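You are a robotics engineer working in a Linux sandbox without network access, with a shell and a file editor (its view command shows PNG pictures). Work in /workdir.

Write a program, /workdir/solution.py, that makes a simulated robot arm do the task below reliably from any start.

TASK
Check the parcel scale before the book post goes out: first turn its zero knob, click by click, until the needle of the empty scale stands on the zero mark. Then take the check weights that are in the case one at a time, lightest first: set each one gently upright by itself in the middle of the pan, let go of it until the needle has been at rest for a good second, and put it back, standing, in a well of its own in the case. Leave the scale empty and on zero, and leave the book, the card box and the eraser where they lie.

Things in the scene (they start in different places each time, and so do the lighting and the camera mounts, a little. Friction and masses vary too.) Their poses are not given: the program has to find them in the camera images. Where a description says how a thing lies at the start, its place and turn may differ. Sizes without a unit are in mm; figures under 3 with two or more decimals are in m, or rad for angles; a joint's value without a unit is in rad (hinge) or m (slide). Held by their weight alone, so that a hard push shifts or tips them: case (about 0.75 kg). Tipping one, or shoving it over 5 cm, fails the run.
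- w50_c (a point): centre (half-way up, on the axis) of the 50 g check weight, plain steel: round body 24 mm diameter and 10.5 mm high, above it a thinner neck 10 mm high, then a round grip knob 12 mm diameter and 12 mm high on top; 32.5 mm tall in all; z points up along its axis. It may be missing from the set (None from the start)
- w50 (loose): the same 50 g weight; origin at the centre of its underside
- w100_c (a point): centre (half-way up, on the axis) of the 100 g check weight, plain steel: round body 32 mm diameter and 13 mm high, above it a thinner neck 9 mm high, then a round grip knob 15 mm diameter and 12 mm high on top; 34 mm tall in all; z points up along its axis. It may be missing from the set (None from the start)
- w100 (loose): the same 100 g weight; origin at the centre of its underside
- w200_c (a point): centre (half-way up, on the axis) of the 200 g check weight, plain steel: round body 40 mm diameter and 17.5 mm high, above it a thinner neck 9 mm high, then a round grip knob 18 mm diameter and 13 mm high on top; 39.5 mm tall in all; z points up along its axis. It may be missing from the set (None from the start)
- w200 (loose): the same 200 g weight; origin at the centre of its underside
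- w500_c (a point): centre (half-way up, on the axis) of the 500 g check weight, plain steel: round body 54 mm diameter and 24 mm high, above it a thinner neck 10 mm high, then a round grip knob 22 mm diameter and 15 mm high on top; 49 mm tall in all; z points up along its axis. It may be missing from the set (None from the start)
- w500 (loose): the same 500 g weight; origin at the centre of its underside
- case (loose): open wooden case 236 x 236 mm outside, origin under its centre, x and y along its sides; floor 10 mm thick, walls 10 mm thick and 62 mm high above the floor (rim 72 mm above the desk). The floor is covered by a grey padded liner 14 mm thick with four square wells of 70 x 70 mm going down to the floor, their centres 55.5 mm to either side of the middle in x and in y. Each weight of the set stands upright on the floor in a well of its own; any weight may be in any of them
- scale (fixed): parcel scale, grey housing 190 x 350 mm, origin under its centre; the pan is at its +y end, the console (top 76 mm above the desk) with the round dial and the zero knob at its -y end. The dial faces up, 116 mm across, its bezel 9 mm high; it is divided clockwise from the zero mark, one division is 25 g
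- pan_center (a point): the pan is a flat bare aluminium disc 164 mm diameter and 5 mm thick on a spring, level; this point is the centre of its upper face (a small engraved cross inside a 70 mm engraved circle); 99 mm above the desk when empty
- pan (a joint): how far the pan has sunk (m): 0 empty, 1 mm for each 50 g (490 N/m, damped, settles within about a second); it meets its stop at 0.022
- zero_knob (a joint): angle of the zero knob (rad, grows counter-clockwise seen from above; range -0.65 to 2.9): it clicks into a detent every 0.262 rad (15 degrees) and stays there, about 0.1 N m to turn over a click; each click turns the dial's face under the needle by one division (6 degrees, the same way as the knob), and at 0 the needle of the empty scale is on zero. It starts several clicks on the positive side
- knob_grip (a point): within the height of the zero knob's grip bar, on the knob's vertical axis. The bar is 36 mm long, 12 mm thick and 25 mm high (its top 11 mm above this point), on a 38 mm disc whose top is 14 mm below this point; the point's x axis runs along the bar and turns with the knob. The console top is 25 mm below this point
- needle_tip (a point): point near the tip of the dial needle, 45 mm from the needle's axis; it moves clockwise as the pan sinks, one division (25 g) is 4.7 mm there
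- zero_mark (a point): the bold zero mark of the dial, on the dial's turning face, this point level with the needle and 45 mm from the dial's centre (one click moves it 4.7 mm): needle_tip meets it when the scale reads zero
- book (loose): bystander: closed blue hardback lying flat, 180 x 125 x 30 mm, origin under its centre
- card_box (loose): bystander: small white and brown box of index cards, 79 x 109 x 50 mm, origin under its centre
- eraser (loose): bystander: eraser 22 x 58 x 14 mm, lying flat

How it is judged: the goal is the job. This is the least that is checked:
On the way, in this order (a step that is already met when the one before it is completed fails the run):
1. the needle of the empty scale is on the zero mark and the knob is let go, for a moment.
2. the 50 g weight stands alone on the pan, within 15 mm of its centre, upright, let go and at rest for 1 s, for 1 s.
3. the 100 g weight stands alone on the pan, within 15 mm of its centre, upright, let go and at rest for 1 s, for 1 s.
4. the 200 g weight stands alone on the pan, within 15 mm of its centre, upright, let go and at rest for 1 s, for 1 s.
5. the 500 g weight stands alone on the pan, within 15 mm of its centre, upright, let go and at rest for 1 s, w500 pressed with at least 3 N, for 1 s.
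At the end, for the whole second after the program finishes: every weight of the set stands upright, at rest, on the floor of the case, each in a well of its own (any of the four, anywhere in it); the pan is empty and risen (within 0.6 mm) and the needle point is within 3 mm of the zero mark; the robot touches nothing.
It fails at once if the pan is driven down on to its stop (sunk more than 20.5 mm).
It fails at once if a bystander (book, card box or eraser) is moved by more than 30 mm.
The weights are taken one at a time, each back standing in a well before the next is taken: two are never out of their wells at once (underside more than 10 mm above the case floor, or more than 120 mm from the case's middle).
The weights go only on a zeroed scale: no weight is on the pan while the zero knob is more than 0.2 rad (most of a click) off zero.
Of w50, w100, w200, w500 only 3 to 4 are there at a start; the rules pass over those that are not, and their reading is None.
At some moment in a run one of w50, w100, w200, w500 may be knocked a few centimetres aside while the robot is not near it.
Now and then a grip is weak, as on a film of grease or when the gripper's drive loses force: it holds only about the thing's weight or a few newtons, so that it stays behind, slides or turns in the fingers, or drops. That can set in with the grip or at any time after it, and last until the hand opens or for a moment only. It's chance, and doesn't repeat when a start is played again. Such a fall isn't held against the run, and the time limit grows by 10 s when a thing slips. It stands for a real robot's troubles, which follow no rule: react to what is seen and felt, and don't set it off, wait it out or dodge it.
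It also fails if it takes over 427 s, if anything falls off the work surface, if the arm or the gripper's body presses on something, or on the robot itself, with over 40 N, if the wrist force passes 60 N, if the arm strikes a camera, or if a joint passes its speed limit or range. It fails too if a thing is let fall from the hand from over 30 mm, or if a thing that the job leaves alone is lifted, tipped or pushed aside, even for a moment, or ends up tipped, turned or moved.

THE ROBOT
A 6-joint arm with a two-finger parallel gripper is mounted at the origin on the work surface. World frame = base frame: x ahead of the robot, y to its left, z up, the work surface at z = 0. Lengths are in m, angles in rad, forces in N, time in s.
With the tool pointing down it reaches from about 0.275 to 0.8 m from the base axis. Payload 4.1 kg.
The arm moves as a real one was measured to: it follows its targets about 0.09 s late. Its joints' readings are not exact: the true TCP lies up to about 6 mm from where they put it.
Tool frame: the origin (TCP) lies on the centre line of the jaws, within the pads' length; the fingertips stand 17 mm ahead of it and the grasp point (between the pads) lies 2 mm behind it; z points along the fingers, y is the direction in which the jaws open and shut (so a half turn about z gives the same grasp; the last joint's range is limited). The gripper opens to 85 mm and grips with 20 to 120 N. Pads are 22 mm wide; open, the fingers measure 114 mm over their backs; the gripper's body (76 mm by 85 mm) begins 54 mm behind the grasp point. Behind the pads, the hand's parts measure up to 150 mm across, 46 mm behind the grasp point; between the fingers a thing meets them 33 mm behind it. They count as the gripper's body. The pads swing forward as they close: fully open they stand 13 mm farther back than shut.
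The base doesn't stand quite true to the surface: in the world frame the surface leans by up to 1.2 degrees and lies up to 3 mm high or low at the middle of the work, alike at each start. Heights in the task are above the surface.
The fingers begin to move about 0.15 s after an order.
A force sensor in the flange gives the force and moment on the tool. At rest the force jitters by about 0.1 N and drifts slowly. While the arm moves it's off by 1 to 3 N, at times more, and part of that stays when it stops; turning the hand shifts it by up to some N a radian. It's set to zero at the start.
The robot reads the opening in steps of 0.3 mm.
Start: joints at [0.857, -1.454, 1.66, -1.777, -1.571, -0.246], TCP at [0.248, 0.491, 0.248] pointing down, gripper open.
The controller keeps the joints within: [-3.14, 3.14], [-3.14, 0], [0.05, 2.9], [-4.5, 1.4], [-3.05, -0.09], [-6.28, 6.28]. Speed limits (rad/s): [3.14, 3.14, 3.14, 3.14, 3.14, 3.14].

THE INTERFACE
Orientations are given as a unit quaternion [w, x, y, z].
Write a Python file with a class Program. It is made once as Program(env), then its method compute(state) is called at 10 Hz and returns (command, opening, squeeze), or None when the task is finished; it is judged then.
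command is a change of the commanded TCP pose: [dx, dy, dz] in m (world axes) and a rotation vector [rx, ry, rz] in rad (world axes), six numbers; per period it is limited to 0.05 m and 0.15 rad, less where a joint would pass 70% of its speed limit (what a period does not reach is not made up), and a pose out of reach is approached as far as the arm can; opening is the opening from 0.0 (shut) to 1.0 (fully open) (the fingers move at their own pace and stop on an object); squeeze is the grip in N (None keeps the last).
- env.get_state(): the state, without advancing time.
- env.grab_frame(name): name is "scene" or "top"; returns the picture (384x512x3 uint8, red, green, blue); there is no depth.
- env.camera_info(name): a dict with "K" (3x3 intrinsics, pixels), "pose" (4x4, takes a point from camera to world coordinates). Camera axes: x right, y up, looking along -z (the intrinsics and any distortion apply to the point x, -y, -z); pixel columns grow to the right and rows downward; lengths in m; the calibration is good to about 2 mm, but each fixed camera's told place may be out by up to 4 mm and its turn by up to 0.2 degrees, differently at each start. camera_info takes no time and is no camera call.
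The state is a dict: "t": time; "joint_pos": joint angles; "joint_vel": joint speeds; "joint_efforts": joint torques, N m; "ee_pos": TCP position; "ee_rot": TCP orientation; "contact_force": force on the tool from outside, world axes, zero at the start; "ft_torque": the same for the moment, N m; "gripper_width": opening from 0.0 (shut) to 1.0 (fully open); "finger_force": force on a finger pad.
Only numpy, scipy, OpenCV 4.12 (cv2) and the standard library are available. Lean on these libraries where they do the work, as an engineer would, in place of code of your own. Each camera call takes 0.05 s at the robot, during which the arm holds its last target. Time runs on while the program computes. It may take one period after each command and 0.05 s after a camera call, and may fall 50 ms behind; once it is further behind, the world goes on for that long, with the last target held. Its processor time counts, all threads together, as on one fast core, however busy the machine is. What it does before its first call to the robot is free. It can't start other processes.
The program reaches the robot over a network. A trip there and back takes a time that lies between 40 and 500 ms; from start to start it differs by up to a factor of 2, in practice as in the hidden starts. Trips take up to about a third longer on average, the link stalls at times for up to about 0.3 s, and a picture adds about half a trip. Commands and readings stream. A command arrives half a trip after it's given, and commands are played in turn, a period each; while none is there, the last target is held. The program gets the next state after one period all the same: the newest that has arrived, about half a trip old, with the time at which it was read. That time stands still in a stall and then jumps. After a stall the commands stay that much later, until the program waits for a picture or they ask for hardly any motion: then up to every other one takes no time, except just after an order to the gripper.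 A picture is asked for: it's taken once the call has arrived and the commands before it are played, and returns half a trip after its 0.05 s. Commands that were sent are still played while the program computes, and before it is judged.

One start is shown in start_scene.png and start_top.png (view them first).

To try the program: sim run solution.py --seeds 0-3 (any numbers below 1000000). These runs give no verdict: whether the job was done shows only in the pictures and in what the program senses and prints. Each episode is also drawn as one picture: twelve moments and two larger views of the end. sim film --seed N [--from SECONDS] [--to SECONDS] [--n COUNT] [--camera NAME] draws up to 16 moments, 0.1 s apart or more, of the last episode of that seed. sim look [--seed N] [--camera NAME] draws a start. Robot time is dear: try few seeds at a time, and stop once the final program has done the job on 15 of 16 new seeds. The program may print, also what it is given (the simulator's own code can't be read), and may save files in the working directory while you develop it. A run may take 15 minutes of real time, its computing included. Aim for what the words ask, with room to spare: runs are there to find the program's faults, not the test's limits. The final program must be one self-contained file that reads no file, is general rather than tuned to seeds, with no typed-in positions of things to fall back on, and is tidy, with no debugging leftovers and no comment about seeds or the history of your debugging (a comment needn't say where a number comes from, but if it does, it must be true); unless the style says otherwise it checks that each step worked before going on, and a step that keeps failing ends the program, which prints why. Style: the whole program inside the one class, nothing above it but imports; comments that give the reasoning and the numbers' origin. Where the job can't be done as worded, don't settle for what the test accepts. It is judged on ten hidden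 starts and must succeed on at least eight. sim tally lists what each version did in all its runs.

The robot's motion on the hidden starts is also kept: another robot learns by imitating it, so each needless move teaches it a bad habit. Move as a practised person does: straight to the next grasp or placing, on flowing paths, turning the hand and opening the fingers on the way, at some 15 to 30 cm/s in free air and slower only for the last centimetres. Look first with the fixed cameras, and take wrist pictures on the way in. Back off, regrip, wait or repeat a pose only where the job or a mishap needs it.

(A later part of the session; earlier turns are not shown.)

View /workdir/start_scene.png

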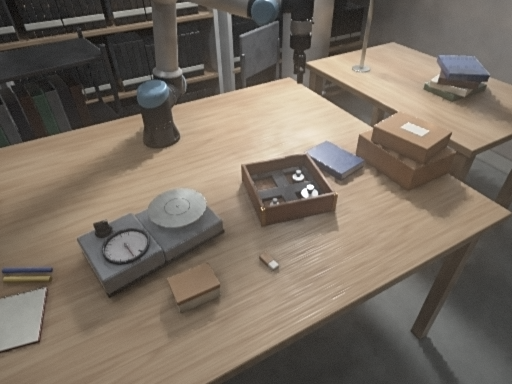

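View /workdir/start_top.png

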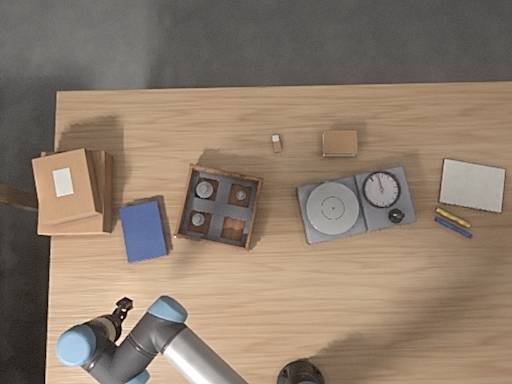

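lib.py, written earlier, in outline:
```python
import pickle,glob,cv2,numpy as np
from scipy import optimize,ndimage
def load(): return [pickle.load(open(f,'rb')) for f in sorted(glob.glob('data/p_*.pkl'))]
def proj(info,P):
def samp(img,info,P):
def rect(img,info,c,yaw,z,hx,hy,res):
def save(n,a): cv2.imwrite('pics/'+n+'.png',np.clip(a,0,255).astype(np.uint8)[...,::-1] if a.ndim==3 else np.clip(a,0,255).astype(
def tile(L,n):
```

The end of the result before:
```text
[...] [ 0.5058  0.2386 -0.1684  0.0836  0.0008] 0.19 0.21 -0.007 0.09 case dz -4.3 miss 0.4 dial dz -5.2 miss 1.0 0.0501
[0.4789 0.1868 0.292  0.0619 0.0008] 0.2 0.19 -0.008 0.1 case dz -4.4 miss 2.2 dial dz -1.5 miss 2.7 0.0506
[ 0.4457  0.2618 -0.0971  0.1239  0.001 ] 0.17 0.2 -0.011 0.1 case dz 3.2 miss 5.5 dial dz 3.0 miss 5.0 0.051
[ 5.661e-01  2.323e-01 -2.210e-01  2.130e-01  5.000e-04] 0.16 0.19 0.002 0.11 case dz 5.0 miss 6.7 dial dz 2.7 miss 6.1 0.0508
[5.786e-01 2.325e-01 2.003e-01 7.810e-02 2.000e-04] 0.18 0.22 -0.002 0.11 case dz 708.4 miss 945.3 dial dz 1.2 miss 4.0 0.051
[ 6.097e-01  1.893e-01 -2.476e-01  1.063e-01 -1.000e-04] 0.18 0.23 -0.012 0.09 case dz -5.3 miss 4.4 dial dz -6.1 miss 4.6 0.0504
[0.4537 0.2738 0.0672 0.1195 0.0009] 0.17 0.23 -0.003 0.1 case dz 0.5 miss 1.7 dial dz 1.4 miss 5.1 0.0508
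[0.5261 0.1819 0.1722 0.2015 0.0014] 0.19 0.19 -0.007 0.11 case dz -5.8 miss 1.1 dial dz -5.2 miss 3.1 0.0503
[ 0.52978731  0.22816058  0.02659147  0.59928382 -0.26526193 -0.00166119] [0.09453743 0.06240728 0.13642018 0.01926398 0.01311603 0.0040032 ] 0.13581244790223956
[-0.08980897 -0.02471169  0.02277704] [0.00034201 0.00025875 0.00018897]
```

```bash
cd /workdir; cat > v4.py <<'E'
from lib import *
import time
from scipy.special import expit
exec(open('v3.py').read().split('R=[];K=[]')[0])
CC=pickle.load(open('CC.pkl','rb'))
def rot(a): return np.array([[np.cos(a),-np.sin(a)],[np.sin(a),np.cos(a)]])
allr=[]
for i,(d,p) in enumerate(zip(D,CC)):
    im=d['top'][0];info=d['top_info'];W=warm(im);row=[]
    for sx,sy in((1,1),(1,-1),(-1,1),(-1,-1)):
        wc=p[:2]+rot(p[2])@[sx*.0555,sy*.0555]
        uv=np.stack(np.meshgrid(np.arange(-18,19),np.arange(-18,19)),-1).reshape(-1,2)+proj(info,[*wc,.02]).round().astype(int)
        o,dd=rays(info,uv);hit=lambda z:(o+dd*(o[2]-z))[:,:2]
        k=np.maximum(abs((hit(.024)-wc)@rot(p[2])).max(1),abs((hit(.01)-wc)@rot(p[2])).max(1))<.0325
        uv=uv[k];dd=dd[k];w=W[uv[:,1],uv[:,0]]
        g=np.clip((.16-w)/.14,0,1)
        if g.sum()<10: row.append('  none %.1f  '%g.sum());continue
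        H=hit(.022);c0=(H*g[:,None]).sum(0)/g.sum()
        f=optimize.least_squares(lambda q:expit((q[2]-np.hypot(*(H-q[:2]).T))/.001)-g,[*c0,.016],x_scale=.001,loss='soft_l1',f_scale=.3).x
        c2,r2=circ(im[...,[2,2,1]],info,f[:2],.024,f[2],-1,.005)
        allr.append((f[2],r2,*(c2-f[:2]),*((c2-wc)@rot(p[2]))))
        row.append('%.1f/%.1f(%.1f)'%(f[2]*1e3,r2*1e3,np.linalg.norm(c2-f[:2])*1e3))
    print(i,*row)
A=np.array(allr)*1e3
for lo,hi in((0,14),(14,18),(18,23),(23,40)):
    B=A[(A[:,1]>lo)&(A[:,1]<=hi)];print(len(B),B.mean(0).round(1),B.std(0).round(1),B.min(0).round(1),B.max(0).round(1))
# dial
ang=np.radians(np.arange(-180,180,.5));out=[]
for d,(c,p,yaw) in zip(D,F):
    sy=yaw-np.arctan2(.03,.167);r=[]
    for cam in('top','scene'):
        im=d[cam][0];info=d[cam+'_info']
        cc=c if cam=='top' else circ(im,info,c,.085,.051,-1,.012)[0]
        def prof(ch,r0,r1,z):
            rr=np.arange(r0,r1,.001)[:,None];P=np.stack([cc[0]+rr*np.cos(ang+sy),cc[1]+rr*np.sin(ang+sy),z+0*rr*ang],-1)
            v=samp(im[...,ch],info,P).mean(0);return 1-v/ndimage.percentile_filter(v,70,size=81,mode='wrap')
        n=prof(1,.015,.036,.082);m=prof(0,.039,.047,.081)
        def pk(v):
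            s=ndimage.gaussian_filter1d(v,3,mode='wrap');return np.degrees(ang[s.argmax()]),s.max()
        r+=[*pk(n),*pk(m),m[355:366].max()]
    print(np.round(r,2))
E
python3 v4.py
```

```text
0 29.1/27.6(0.8) 16.3/16.0(0.2) 20.9/20.1(0.4) 11.5/9.6(2.4)
1 16.5/16.0(0.6) 11.4/11.4(1.1) 30.1/27.7(2.1) 20.6/20.1(0.5)
2 20.4/20.0(0.2) 15.9/15.9(0.6) 10.2/10.8(1.2) 29.0/27.8(0.6)
3 11.2/11.1(1.7) 20.7/19.8(0.8) 15.8/14.4(1.3) -3.5/-2.3(3.8)
4 13.1/12.1(0.9) 21.8/20.3(0.8) 32.3/32.0(1.6) 17.1/15.8(0.9)
5 30.6/27.3(2.7) 16.6/15.7(0.6) 21.7/20.0(0.4) 12.2/11.7(1.2)
6 20.6/19.9(0.5) 11.0/9.8(1.4) 28.7/27.1(1.2) -8.8/-9.0(4.1)
7 21.8/20.5(0.5) -1.8/3.0(1.6) 30.5/27.7(1.4) 17.0/15.9(0.3)
8 12.6/11.9(0.9) 29.6/27.9(1.0) 16.1/15.7(1.3) 20.8/20.0(0.5)
9 -0.6/2.5(0.7) 16.6/15.6(0.7) 29.8/27.5(0.5) 21.2/20.1(0.7)
10 11.2/9.6(2.2) 16.4/15.3(0.6) 29.2/27.3(0.6) 21.1/19.7(0.5)
11 12.6/12.3(0.7)   none 5.9   21.4/20.4(1.0) 29.7/27.6(2.3)
12   none 6.1   11.2/11.0(1.4) 30.0/27.6(2.3) 16.1/16.0(0.8)
13 21.9/20.2(0.8) 29.9/27.3(0.0) 13.0/11.3(1.5) 16.8/15.5(0.9)
14 0.6/3.1(2.3) 12.1/10.6(1.2) 17.3/15.8(0.2) 21.5/19.9(0.6)
15 12.0/11.9(1.1) 30.9/27.9(3.1) 21.0/20.2(0.8) 16.2/15.5(0.8)
16 17.2/15.9(0.7) 12.4/11.9(0.8) 29.6/27.7(0.9) 21.3/20.0(0.4)
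17 22.3/20.0(0.6) 12.6/9.4(2.1) 30.9/27.4(1.7) 17.2/15.5(0.8)
18 30.4/27.5(1.5) 17.0/15.6(0.4) 11.7/10.1(2.1) 21.4/19.7(0.5)
19 21.7/20.2(0.4) 29.8/27.6(0.8) 12.7/12.1(1.1) 17.0/15.8(0.6)
20 16.5/15.5(1.2) -6.8/-10.9(4.5) 11.6/10.4(2.1) 29.1/26.9(0.5)
21 15.9/15.4(1.2) 20.3/19.7(1.0) 29.6/27.6(0.7) 11.0/8.2(1.6)
22 21.7/20.6(0.3) 12.0/10.7(0.6) 16.8/15.9(0.4) 29.8/28.0(0.4)
23 20.8/20.4(0.5) -8.6/-12.0(4.6) 11.5/10.4(0.8) 29.1/27.2(1.7)
24 12.5/11.4(1.2) 29.5/27.4(0.6) 17.4/15.4(0.2) 21.3/19.9(0.4)
25 21.7/19.9(0.1) -0.1/2.6(2.7) 12.7/11.5(1.1) 29.8/27.2(0.5)
28 [10.2  9.7 -0.3 -0.8 -1.2 -0.1] [4.4 3.  1.  0.7 4.7 3.3] [-1.8  2.5 -2.2 -2.1 -8.6 -5.2] [13.1 12.3  2.3  1.6 10.9  5.4]
22 [16.6 15.6 -0.1 -0.6 -0.1  0. ] [0.5 0.3 0.3 0.4 3.5 3.5] [15.8 14.4 -0.9 -1.2 -6.9 -6. ] [17.4 16.   0.2  0.1  5.1  5.3]
24 [21.2 20.1 -0.1 -0.5 -0.3  1.6] [0.5 0.2 0.3 0.2 3.  2.9] [20.3 19.7 -0.9 -1.  -5.7 -3.9] [22.3 20.6  0.4  0.1  4.8  6.8]
24 [29.9 27.7 -0.2 -0.5 -0.8  2. ] [0.8 0.9 1.  0.9 4.1 4. ] [ 28.7  26.9  -3.   -2.3 -10.4  -5.9] [32.3 32.   1.5  1.2  5.2  6.8]
[-1.5   0.35 47.    0.56  0.39  2.5   0.42 49.5   0.52  0.35]
[-1.5   0.34 41.    0.55  0.35 -2.5   0.32 42.    0.52  0.27]
[-1.5   0.32 24.5   0.59  0.43 -2.5   0.39 24.5   0.52  0.35]
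[-1.5   0.27 32.    0.55  0.33 -2.    0.31 33.    0.48  0.2 ]
[-2.5   0.26 24.    0.64  0.39  2.    0.37 26.5   0.49  0.4 ]
[-4.    0.27 22.5   0.66  0.29  1.5   0.35 24.5   0.53  0.27]
[-2.    0.31 25.    0.49  0.46 -1.    0.32 26.    0.48  0.33]
[-2.    0.26 42.5   0.61  0.44  2.    0.33 44.    0.42  0.2 ]
[-2.5   0.28 48.5   0.58  0.3   2.    0.39 51.    0.37  0.39]
[-2.5   0.35 24.    0.54  0.39 -0.5   0.35 24.5   0.52  0.36]
[-2.5   0.38 30.    0.59  0.33 -2.    0.36 31.5   0.49  0.24]
[-2.    0.32 47.5   0.68  0.26 -0.5   0.38 49.    0.45  0.32]
[-2.5   0.33 40.5   0.58  0.3  -1.    0.37 41.5   0.56  0.21]
[-1.5   0.31 48.5   0.58  0.25  0.5   0.35 50.    0.49  0.33]
[-3.    0.32 24.5   0.66  0.33  1.    0.37 25.    0.52  0.3 ]
[-3.5   0.31 40.5   0.61  0.42  0.    0.4  42.5   0.44  0.22]
[-2.    0.27 28.5   0.52  0.28 -1.    0.41 29.5   0.59  0.19]
[-2.5   0.32 31.5   0.58  0.33  0.    0.37 33.    0.51  0.12]
[-2.5   0.28 36.    0.58  0.32 -1.    0.39 36.5   0.48  0.19]
[-1.5   0.21 48.5   0.47  0.33  0.5   0.36 50.5   0.42  0.3 ]
[-1.    0.3  42.5   0.62  0.42  0.5   0.37 44.    0.48  0.18]
[-3.5   0.29 29.5   0.57  0.37  1.5   0.37 31.5   0.46  0.22]
[-3.    0.39 37.    0.59  0.24  0.    0.32 38.5   0.47  0.22]
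[-2.5   0.34 35.5   0.66  0.32  0.5   0.36 36.    0.5   0.21]
[-4.    0.33 37.    0.54  0.29  0.5   0.37 39.    0.45  0.19]
[-3.    0.33 30.5   0.55  0.28  0.5   0.36 32.    0.47  0.12]
```

```bash
cd /workdir; cat > base.py <<'E'
import cv2
import numpy as np
from scipy import ndimage, optimize
from scipy.spatial.transform import Rotation
from scipy.special import expit


class Program:
    DT = 0.1
    STROKE = 0.085
    TIP = 0.017
    CLICK = np.radians(15)
    DIVISION = np.radians(6)
    PAN_Z, DIAL_Z = 0.099, 0.083
    DIAL_TO_PAN = np.array([-0.030, 0.167])
    DIAL_TO_KNOB = np.array([-0.090, -0.025])

    def __init__(self, env):
        self.env = env
        self.cams = {n: env.camera_info(n) for n in ("top", "scene")}
        self.job = self.run()

    def compute(self, state):
        self.state = state
        return next(self.job, None)

    @staticmethod
    def rot(a):
        return np.array([[np.cos(a), -np.sin(a)], [np.sin(a), np.cos(a)]])

    @staticmethod
    def unit(a):
        return np.stack([np.cos(a), np.sin(a)], -1)

    def project(self, cam, xy, z):
        K, T = self.cams[cam]["K"], self.cams[cam]["pose"]
        xy = np.asarray(xy)
        p = np.concatenate([xy, np.full(xy.shape[:-1] + (1,), z)], -1)
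        c = (p - T[:3, 3]) @ T[:3, :3] * [1, -1, -1]
        return (c @ K.T)[..., :2] / c[..., 2:]

    def unproject(self, cam, uv, z):
        K, T = self.cams[cam]["K"], self.cams[cam]["pose"]
        d = ((uv - K[:2, 2]) / np.diag(K)[:2] * [1, -1]) @ T[:3, :2].T - T[:3, 2]
        return T[:2, 3] + d[..., :2] * (z - T[2, 3]) / d[..., 2:]

    def sample(self, img, cam, xy, z):
        uv = self.project(cam, xy, z).astype(np.float32)
        return cv2.remap(img, uv, None, cv2.INTER_CUBIC, borderMode=cv2.BORDER_REPLICATE)

    @staticmethod
    def grid(half_x, half_y, step):
        nx, ny = round(half_x / step), round(half_y / step)
        return np.moveaxis(np.mgrid[-nx:nx + 1, -ny:ny + 1], 0, -1) * step

    def fit_circle(self, img, cam, centre, z, radius, reach, free=True):
        n = self.unit(np.linspace(0, 2 * np.pi, 72, endpoint=False))
        for span in (reach, 0.004, 0.004):
            s = np.arange(-span, span, 0.00025)
            v = self.sample(img, cam, centre + n[:, None] * (radius + s)[:, None], z)
            edge = s[ndimage.gaussian_filter1d(v, 4, axis=1, order=1).argmin(1)]
            p = optimize.least_squares(lambda p: n @ p[:2] + free * p[2] - edge, np.zeros(3),
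                                       loss="cauchy", f_scale=0.001).x
            centre, radius = centre + p[:2], radius + free * p[2]
        return centre, radius

    def find_scale(self, img):
        grey = img.min(2)
        plan = self.grid(0.4, 0.7, 0.003) + [0.55, 0]
        r = np.linalg.norm(self.grid(0.063, 0.063, 0.003), axis=2)
        model = np.select([r < 0.050, r < 0.058], [1, 0], 0.5).astype(np.float32)
        score = cv2.matchTemplate(self.sample(grey, "top", plan, self.DIAL_Z), model, cv2.TM_CCOEFF_NORMED)
        i, j = np.add(np.unravel_index(score.argmax(), score.shape), len(r) // 2)
        self.dial, dial_r = self.fit_circle(img.mean(2), "top", plan[i, j], self.DIAL_Z, 0.053, 0.008)
        yaws = np.radians(np.arange(-180, 180, 2.0))
        ring = self.unit(np.linspace(0, 2 * np.pi, 40, endpoint=False))
        pans = self.dial + np.array([self.rot(a) @ self.DIAL_TO_PAN for a in yaws])
        at = lambda rad: self.sample(grey, "top", pans[:, None] + rad * ring, self.PAN_Z)
        k = (at(0.076) - at(0.088)).clip(-20, 20).mean(1).argmax()
        self.pan, pan_r = self.fit_circle(img.mean(2), "top", pans[k], self.PAN_Z, 0.082, 0.008)
        d = self.pan - self.dial
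        self.scale_yaw = np.arctan2(d[1], d[0]) - np.arctan2(self.DIAL_TO_PAN[1], self.DIAL_TO_PAN[0])
        self.knob = self.dial + self.rot(self.scale_yaw) @ self.DIAL_TO_KNOB
        return score.max(), dial_r, pan_r, np.linalg.norm(d)

    def dark_line(self, img, cam, centre, r0, r1):
        ang = np.radians(np.arange(-180, 180, 0.5))
        xy = centre + np.arange(r0, r1, 0.001)[:, None, None] * self.unit(ang + self.scale_yaw)
        v = self.sample(img, cam, xy, 0.0815).mean(0)
        dark = 1 - v / ndimage.percentile_filter(v, 70, size=81, mode="wrap")
        dark = ndimage.gaussian_filter1d(dark, 3, mode="wrap")
        return ang[dark.argmax()], dark.max()

    def step(self, pos=None, head=None):
        pos = self.pos if pos is None else np.array(pos)
        head = self.head if head is None else head
        cmd = np.r_[pos - self.pos, 0, 0, head - self.head]
        self.pos, self.head = pos, head
        yield cmd, self.gap / self.STROKE, self.squeeze

    def line(self, pos, head, T):
        p0, h0 = self.pos, self.head
        n = round(T / self.DT)
        for i in range(1, n + 1):
            s = .5 - .5 * np.cos(np.pi * i / n)
            yield from self.step(p0 + s * (np.array(pos) - p0), h0 + s * (head - h0))

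    def hold(self, n):
        for _ in range(n):
            yield from self.step()
E
cat base.py > e1.py; cat >> e1.py <<'E'

    def log(s,tag):
        st=s.state
        print(tag,'%.2f'%st['t'],'err',((st['ee_pos']-s.pos)*1e3).round(1),'F',st['contact_force'].round(1),'M',st['ft_torque'].round(2),'w %.1f/%.1f ff %.1f'%(st['gripper_width']*85,s.gap*1e3,st['finger_force']))
    def L(s,tag,g):
        for c in g:
            yield c
            s.log(tag)
    def run(s):
        import pickle
        rec=[]
        def pic(tag):
            a={c:s.env.grab_frame(c) for c in('top','scene')};rec.append((tag,a,s.env.get_state()));pickle.dump((s.cams,rec),open('data/e1.pkl','wb'));return a
        s.pos=s.state['ee_pos'].copy();q=s.state['ee_rot'];s.head=2*np.arctan2(q[2],q[1]);s.gap=.085;s.squeeze=20
        img=pic('start')['top'].astype(np.float32)
        print(s.find_scale(img))
        n=round(s.dark_line(img[...,0].copy(),'top',s.dial,.039,.047)[0]/s.DIVISION);print(n)
        h=s.scale_yaw+n*s.CLICK;s.gap=.036
        yield from s.line([*s.knob,.16],h,4)
        yield from s.L('dn',s.line([*s.knob,.111],h,1))
        yield from s.L('h',s.hold(6))
        for i in range(18):
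            s.gap=max(0,s.gap-.0015);yield from s.L('cl',s.hold(1))
        yield from s.L('h',s.hold(6))
        F0=0
        def adm(dh,n):
            for i in range(n):
                F=s.state['contact_force'];yield from s.step(s.pos+np.r_[F[:2],0]*1e-5,s.head+dh)
        yield from s.L('adm',adm(0,15))
        for k in range(n):
            yield from s.L('t%d'%k,adm(-s.CLICK/4,4))
            yield from s.L('t%d'%k,adm(0,2))
            pic('k%d'%(n-k-1))
        print(s.pos[:2]-s.knob)
        s.gap=.036
        yield from s.L('op',s.hold(10))
        pic('open')
        yield from s.line([*s.knob,.18],s.head,1)
        yield from s.line([*s.pan,.135],s.head,1.5)
        pic('pan')
        yield from s.line([.53,.24,.135],s.head,2)
        pic('case')
E
sim run e1.py --seeds 0
```

```text
seed 0: ran (33.05 s)
  peaks (forces smoothed over 0.04 s; joint_speed as a share of its limit): {'wrist_N': 37.53, 'joint_speed': 0.32}
  printed:
    (np.float32(0.7904656), np.float64(0.052682330910357435), np.float64(0.0819744131765627), np.float64(0.16976179664112065))
    7
    dn 5.04 err [-4.2 12.9  2.7] F [-3.3 -0.9 -0. ] M [-0.06  0.09  0.  ] w 36.0/36.0 ff 0.0
    dn 5.14 err [-2.1  6.5  5.4] F [-3.9 -0.7 -1. ] M [-0.07  0.1   0.01] w 36.0/36.0 ff 0.0
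    dn 5.24 err [-0.8  2.5 10.4] F [-3.3 -0.5  0. ] M [-0.06  0.1   0.01] w 36.0/36.0 ff 0.0
    dn 5.34 err [-0.2  0.5 16.9] F [-3.3 -0.1  0.1] M [-0.04  0.11  0.  ] w 36.0/36.0 ff 0.0
    dn 5.44 err [-0.   0.  23.6] F [-3.8  0.   0.7] M [-0.02  0.11  0.  ] w 36.0/36.0 ff 0.0
    dn 5.54 err [ 0.  -0.  28.5] F [-3.3 -0.3  0.2] M [-0.02  0.11  0.01] w 36.0/36.0 ff 0.0
    dn 5.64 err [ 0.  -0.  30.6] F [-3.7 -0.   0.2] M [-0.02  0.11  0.01] w 36.0/36.0 ff 0.0
    dn 5.74 err [ 0.  -0.  29.7] F [-2.9 -0.2  0.9] M [-0.01  0.11  0.01] w 36.0/36.0 ff 0.0
    dn 5.83 err [ 0.  -0.  26.5] F [-3.2 -0.1 -0.2] M [-0.01  0.11  0.01] w 36.0/36.0 ff 0.0
    dn 5.93 err [ 0.  -0.  20.1] F [-2.8  0.2  0.1] M [-0.03  0.11  0.01] w 36.0/36.0 ff 0.0
    h 6.04 err [ 0.   0.  12.5] F [-3.2 -0.2  0.1] M [-0.01  0.12  0.01] w 36.0/36.0 ff 0.0
    h 6.14 err [-0.   0.   6.6] F [-3.5  0.  -0. ] M [-0.02  0.11  0.01] w 36.0/36.0 ff 0.0
    h 6.24 err [-0.   0.   2.5] F [-3.7  0.1 -0.5] M [-0.02  0.11  0.01] w 36.0/36.0 ff 0.0
    h 6.33 err [-0.   0.   0.6] F [-3.2 -0.1 -0.1] M [-0.01  0.11  0.01] w 36.0/36.0 ff 0.0
    h 6.44 err [-0.  0.  0.] F [-3.3  0.2  0. ] M [-0.02  0.11  0.01] w 36.0/36.0 ff 0.0
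    h 6.54 err [-0.  0. -0.] F [-3.3  0.2  0.3] M [-0.01  0.11  0.  ] w 36.0/36.0 ff 0.0
    cl 6.64 err [-0.  0. -0.] F [-3.1 -0.1  0.4] M [-0.01  0.11  0.  ] w 36.0/34.5 ff 0.0
    cl 6.74 err [ 0. -0.  0.] F [-3.3  0.2  0.2] M [-0.01  0.11  0.  ] w 36.0/33.0 ff 0.0
    cl 6.84 err [0. 0. 0.] F [-3.4  0.2  0.1] M [-0.01  0.11  0.  ] w 36.0/31.5 ff 0.0
    cl 6.94 err [-0.  0.  0.] F [-3.3  0.1  0.1] M [-0.02  0.11  0.01] w 36.0/30.0 ff 0.0
    cl 7.04 err [ 0.  0. -0.] F [-3.2  0.3  0.3] M [-0.01  0.11  0.01] w 36.0/28.5 ff 0.0
    cl 7.14 err [0. 0. 0.] F [-3.1 -0.1  0.3] M [-0.01  0.11  0.01] w 34.4/27.0 ff 0.0
    cl 7.24 err [-0.  0.  0.] F [-3.   0.1  0.2] M [-0.02  0.11  0.  ] w 33.1/25.5 ff 0.0
    cl 7.33 err [0. 0. 0.] F [-3.4  0.2  0. ] M [-0.02  0.11  0.01] w 31.5/24.0 ff 0.0
    cl 7.44 err [ 0. -0.  0.] F [-3.4  0.   0.2] M [-0.01  0.11  0.01] w 29.9/22.5 ff 0.0
    cl 7.54 err [-0.  0. -0.] F [-3.1  0.7  0.4] M [-0.01  0.11  0.  ] w 28.6/21.0 ff 0.0
    cl 7.64 err [0. 0. 0.] F [-3.1  0.2  0.3] M [-0.01  0.11  0.01] w 26.9/19.5 ff 0.0
    cl 7.74 err [-0.  0. -0.] F [-3.2  0.1  0.3] M [-0.01  0.11  0.  ] w 25.6/18.0 ff 0.0
    cl 7.83 err [0. 0. 0.] F [-3.4 -0.   0.4] M [-0.01  0.1   0.01] w 24.0/16.5 ff 0.0
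    cl 7.94 err [-0.  0. -0.] F [-3.1  0.3  0.2] M [-0.02  0.11  0.01] w 22.4/15.0 ff 0.0
    cl 8.04 err [-0. -0. -0.] F [-3.4  0.2  0.2] M [-0.01  0.11  0.01] w 21.1/13.5 ff 0.0
    cl 8.14 err [0. 0. 0.] F [-3.1  0.1  0.5] M [-0.01  0.11  0.01] w 19.5/12.0 ff 0.0
    cl 8.24 err [-0.1 -0.1 -0. ] F [-5.4 -1.   1.1] M [-0.28  0.63  0.04] w 18.2/10.5 ff 1.0
    cl 8.34 err [-0.5 -0.1  0. ] F [-11.6   0.6   4.8] M [0.1  2.16 0.03] w 16.5/9.0 ff 3.8
    h 8.44 err [-0.9 -0.2  0. ] F [-17.8   1.9   8.3] M [ 0.46  3.78 -0.01] w 15.3/9.0 ff 7.0
    h 8.54 err [-1.3 -0.2  0.1] F [-23.8   3.4  13.3] M [ 0.89  5.65 -0.04] w 13.6/9.0 ff 10.8
    h 8.64 err [-1.8 -0.2  0.1] F [-32.7   4.7  17.1] M [ 1.29  7.7  -0.07] w 12.3/9.0 ff 14.2
    h 8.73 err [-1.9 -0.3  0.1] F [-35.    6.   20.7] M [ 1.61  8.48 -0.09] w 11.7/9.0 ff 22.1
    h 8.84 err [-1.9 -0.3  0.1] F [-33.8   5.4  18.5] M [ 1.47  8.14 -0.09] w 11.7/9.0 ff 21.3
    h 8.94 err [-1.9 -0.2  0.1] F [-33.7   5.3  18.1] M [ 1.45  8.13 -0.08] w 11.7/9.0 ff 21.3
    adm 9.04 err [-1.6 -0.3  0.1] F [-34.1   5.4  18.3] M [ 1.45  8.14 -0.09] w 11.7/9.0 ff 21.3
    adm 9.14 err [-1.2 -0.4  0.1] F [-34.1   5.6  18.4] M [ 1.44  8.14 -0.08] w 11.7/9.0 ff 21.3
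    adm 9.24 err [-0.9 -0.4  0.1] F [-34.2   5.3  18.2] M [ 1.45  8.14 -0.09] w 11.7/9.0 ff 21.3
    adm 9.34 err [-0.6 -0.5  0.1] F [-33.6   5.3  18.1] M [ 1.44  8.07 -0.09] w 11.7/9.0 ff 21.2
    adm 9.44 err [-0.3 -0.5  0.1] F [-31.1   4.3  16.7] M [ 1.17  7.28 -0.07] w 11.7/9.0 ff 20.9
    adm 9.54 err [-0.1 -0.5  0.1] F [-27.2   3.   13.5] M [ 0.84  6.29 -0.05] w 11.7/9.0 ff 20.5
    adm 9.64 err [ 0.  -0.5  0.2] F [-23.4   1.5  11.4] M [ 0.52  5.32 -0.03] w 11.7/9.0 ff 20.1
    adm 9.74 err [ 0.1 -0.5  0.2] F [-21.3   0.6   9.6] M [ 0.22  4.45 -0.01] w 11.7/9.0 ff 20.0
    adm 9.83 err [ 0.2 -0.5  0.2] F [-18.   -0.5   8.7] M [-0.    3.71  0.01] w 11.7/9.0 ff 20.1
    adm 9.94 err [ 0.3 -0.5  0.2] F [-14.1  -1.3   6.7] M [-0.29  2.76  0.02] w 11.7/9.0 ff 20.0
    adm 10.04 err [ 0.4 -0.5  0.2] F [-11.6  -2.4   4.9] M [-0.53  1.96  0.04] w 11.7/9.0 ff 19.9
    adm 10.14 err [ 0.4 -0.4  0.2] F [-8.4 -3.2  2.1] M [-0.8   1.12  0.05] w 11.7/9.0 ff 19.5
    adm 10.24 err [ 0.4 -0.4  0.2] F [-7.2 -3.3  3.3] M [-0.79  0.86  0.05] w 11.7/9.0 ff 20.2
    adm 10.34 err [ 0.4 -0.4  0.2] F [-5.1 -3.9  0.9] M [-0.95  0.26  0.07] w 11.7/9.0 ff 20.0
    adm 10.44 err [ 0.4 -0.3  0.2] F [-3.4 -4.  -0.3] M [-1.05 -0.2   0.07] w 11.7/9.0 ff 19.8
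    t0 10.54 err [ 0.4 -0.3  0.2] F [-2.1 -4.2 -1. ] M [-1.07 -0.5   0.08] w 11.7/9.0 ff 19.8
    t0 10.64 err [ 0.4 -0.2  0.2] F [-1.8 -4.4 -1.2] M [-1.03 -0.67  0.08] w 11.7/9.0 ff 19.9
    t0 10.74 err [ 0.4 -0.2  0.2] F [ 0.  -4.6 -2.7] M [-1.1  -1.03  0.08] w 11.7/9.0 ff 19.5
    t0 10.84 err [ 0.4 -0.2  0.2] F [ 0.7 -4.2 -3. ] M [-1.05 -1.21  0.12] w 11.7/9.0 ff 19.7
    t0 10.94 err [ 0.5 -0.1  0.3] F [ 4.7 -4.5 -4.7] M [-1.13 -2.18  0.13] w 11.7/9.0 ff 19.8
    t0 11.04 err [ 0.7 -0.1  0.3] F [ 8.3 -4.6 -4.8] M [-1.21 -3.1   0.1 ] w 11.7/9.0 ff 20.0
    t1 12.27 err [ 1.2 -0.2  0.4] F [15.6 -5.3 -7.7] M [-1.37 -4.88  0.14] w 11.7/9.0 ff 21.0
    t1 12.37 err [ 1.1 -0.1  0.4] F [15.5 -4.5 -6.8] M [-1.3  -4.75  0.15] w 11.7/9.0 ff 21.2
    t1 12.47 err [ 0.9 -0.1  0.4] F [15.6 -4.5 -7.1] M [-1.35 -4.85  0.15] w 11.7/9.0 ff 21.1
    t1 12.57 err [ 0.8 -0.   0.4] F [16.9 -4.6 -8.7] M [-1.43 -5.12  0.21] w 11.7/9.0 ff 21.1
    t1 12.67 err [ 0.8 -0.   0.4] F [18.6 -5.9 -8.8] M [-1.55 -5.64  0.2 ] w 11.7/9.0 ff 21.6
    t1 12.77 err [0.9 0.  0.4] F [ 22.   -5.9 -10.1] M [-1.68 -6.29  0.15] w 11.7/9.0 ff 21.5
    t2 13.97 err [ 1.5 -0.2  0.5] F [23.  -6.9 -9.4] M [-1.83 -6.46  0.17] w 11.7/9.0 ff 21.9
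    t2 14.07 err [ 1.3 -0.1  0.5] F [23.4 -6.7 -9.3] M [-1.79 -6.42  0.17] w 11.7/9.0 ff 22.0
    t2 14.18 err [ 1.  -0.1  0.5] F [ 24.6  -7.2 -11.3] M [-1.9  -6.69  0.16] w 11.7/9.0 ff 21.4
    t2 14.28 err [0.8 0.  0.5] F [ 24.4  -7.2 -11.9] M [-1.9  -6.72  0.22] w 11.7/9.0 ff 21.6
    t2 14.38 err [ 0.8 -0.   0.5] F [ 25.4  -8.8 -11.1] M [-2.17 -6.9   0.23] w 11.7/9.0 ff 22.2
    t2 14.48 err [ 0.8 -0.1  0.5] F [ 27.6  -9.8 -13.2] M [-2.57 -7.44  0.18] w 11.7/9.0 ff 21.6
    t3 15.70 err [ 1.4 -0.5  0.5] F [ 25.3 -10.9 -11.5] M [-2.73 -6.67  0.19] w 11.7/9.0 ff 21.6
    t3 15.80 err [ 1.1 -0.4  0.5] F [ 25.4 -10.9 -11.9] M [-2.73 -6.68  0.2 ] w 11.7/9.0 ff 21.6
    t3 15.90 err [ 0.9 -0.3  0.5] F [ 25.7 -11.  -11.8] M [-2.73 -6.68  0.19] w 11.7/9.0 ff 21.6
    t3 15.99 err [ 0.6 -0.2  0.5] F [ 25.2 -11.  -11.5] M [-2.73 -6.66  0.23] w 11.7/9.0 ff 21.7
    t3 16.10 err [ 0.5 -0.2  0.5] F [ 25.2 -11.4 -10.5] M [-2.72 -6.37  0.58] w 11.7/9.0 ff 27.2
    t3 16.20 err [ 0.6 -0.3  0.5] F [ 27.4 -14.5 -13.9] M [-3.49 -7.05  0.24] w 11.7/9.0 ff 21.7
    t4 17.43 err [ 1.1 -0.9  0.5] F [ 23.3 -15.3 -11.3] M [-3.7  -5.77  0.17] w 11.7/9.0 ff 21.0
    t4 17.52 err [ 0.8 -0.7  0.6] F [ 23.1 -15.1 -11.1] M [-3.7  -5.77  0.16] w 11.7/9.0 ff 21.0
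    t4 17.62 err [ 0.6 -0.6  0.5] F [ 23.3 -15.4 -11.3] M [-3.7  -5.77  0.16] w 11.7/9.0 ff 21.0
    t4 17.73 err [ 0.4 -0.4  0.5] F [ 22.7 -15.  -11.5] M [-3.68 -5.75  0.23] w 11.7/9.0 ff 21.3
    t4 17.82 err [ 0.3 -0.4  0.6] F [ 22.1 -15.9  -9.7] M [-3.63 -5.34  0.57] w 11.7/9.0 ff 26.8
    t4 17.93 err [ 0.3 -0.6  0.5] F [ 24.3 -18.8 -13.1] M [-4.64 -5.89  0.14] w 11.7/9.0 ff 20.3
    t5 19.13 err [ 0.6 -1.3  0.6] F [ 18.5 -19.9  -9.6] M [-4.6  -4.19  0.17] w 11.7/9.0 ff 20.2
    t5 19.23 err [ 0.4 -1.1  0.5] F [ 18.2 -19.6  -9.3] M [-4.6  -4.19  0.16] w 11.7/9.0 ff 20.2
    t5 19.33 err [ 0.2 -0.9  0.5] F [ 17.9 -19.8 -10.1] M [-4.61 -4.19  0.16] w 11.7/9.0 ff 20.2
    t5 19.43 err [ 0.1 -0.7  0.5] F [ 17.8 -19.6  -9.1] M [-4.56 -4.09  0.23] w 11.7/9.0 ff 20.6
    t5 19.53 err [ 0.  -0.7  0.6] F [ 18.5 -25.  -12.5] M [-5.98 -4.18  0.13] w 11.7/9.0 ff 20.1
    t5 19.63 err [-0.1 -0.9  0.5] F [ 17.1 -22.9  -9.9] M [-5.45 -3.86  0.12] w 11.7/9.0 ff 20.0
    t6 20.83 err [ 0.1 -1.6  0.5] F [ 12.  -23.   -7.5] M [-5.12 -2.27  0.14] w 11.7/9.0 ff 19.7
    t6 20.94 err [-0.1 -1.4  0.5] F [ 10.5 -23.   -5.7] M [-5.11 -1.95  0.15] w 11.7/9.0 ff 20.1
    t6 21.04 err [-0.2 -1.2  0.5] F [ 10.6 -23.   -5.7] M [-5.14 -2.    0.15] w 11.7/9.0 ff 20.1
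    t6 21.14 err [-0.3 -1.   0.5] F [ 10.4 -22.8  -5.7] M [-5.15 -1.98  0.21] w 11.7/9.0 ff 20.3
    t6 21.24 err [-0.3 -1.   0.5] F [ 10.2 -24.7  -6.2] M [-5.47 -1.76  0.16] w 11.7/9.0 ff 20.0
    t6 21.33 err [-0.4 -1.1  0.5] F [  8.8 -25.8  -5.6] M [-5.76 -1.37  0.12] w 11.7/9.0 ff 19.9
    [ 0.00376666 -0.00494876]
    op 22.57 err [-0.3 -2.1  0.5] F [  4.  -25.   -4.4] M [-5.21 -0.1   0.14] w 11.7/36.0 ff 19.8
    op 22.67 err [-0.3 -2.1  0.5] F [  4.2 -25.1  -5.1] M [-5.25 -0.22  0.15] w 11.7/36.0 ff 19.7
    op 22.77 err [-0.3 -2.1  0.5] F [  3.9 -24.7  -3.6] M [-5.26 -0.06  0.14] w 11.7/36.0 ff 19.9
    op 22.87 err [-0.3 -2.1  0.5] F [  3.4 -24.2  -1.9] M [-5.19  0.15  0.14] w 11.7/36.0 ff 20.2
    op 22.97 err [-0.3 -2.1  0.5] F [  2.7 -24.5  -7.7] M [-4.88  0.18  0.06] w 12.0/36.0 ff 8.3
    op 23.06 err [-0.1 -0.2 -0. ] F [ 4.8 -6.2  0.1] M [-0.2  -0.18 -0.07] w 24.7/36.0 ff 0.0
    op 23.17 err [-0. -0.  0.] F [ 5.2 -6.2 -0.2] M [-0.23 -0.17 -0.07] w 36.0/36.0 ff 0.0
    op 23.26 err [-0. -0.  0.] F [ 5.1 -6.3 -0.1] M [-0.23 -0.18 -0.07] w 36.0/36.0 ff 0.0
    op 23.37 err [-0.  0.  0.] F [ 5.2 -6.2  0.3] M [-0.23 -0.17 -0.07] w 36.0/36.0 ff 0.0
    op 23.47 err [0. 0. 0.] F [ 5.  -6.3 -0.1] M [-0.23 -0.18 -0.07] w 36.0/36.0 ff 0.0
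seed 0 drawn, picture: /workdir/pics/film_27_0.png
1 run
```

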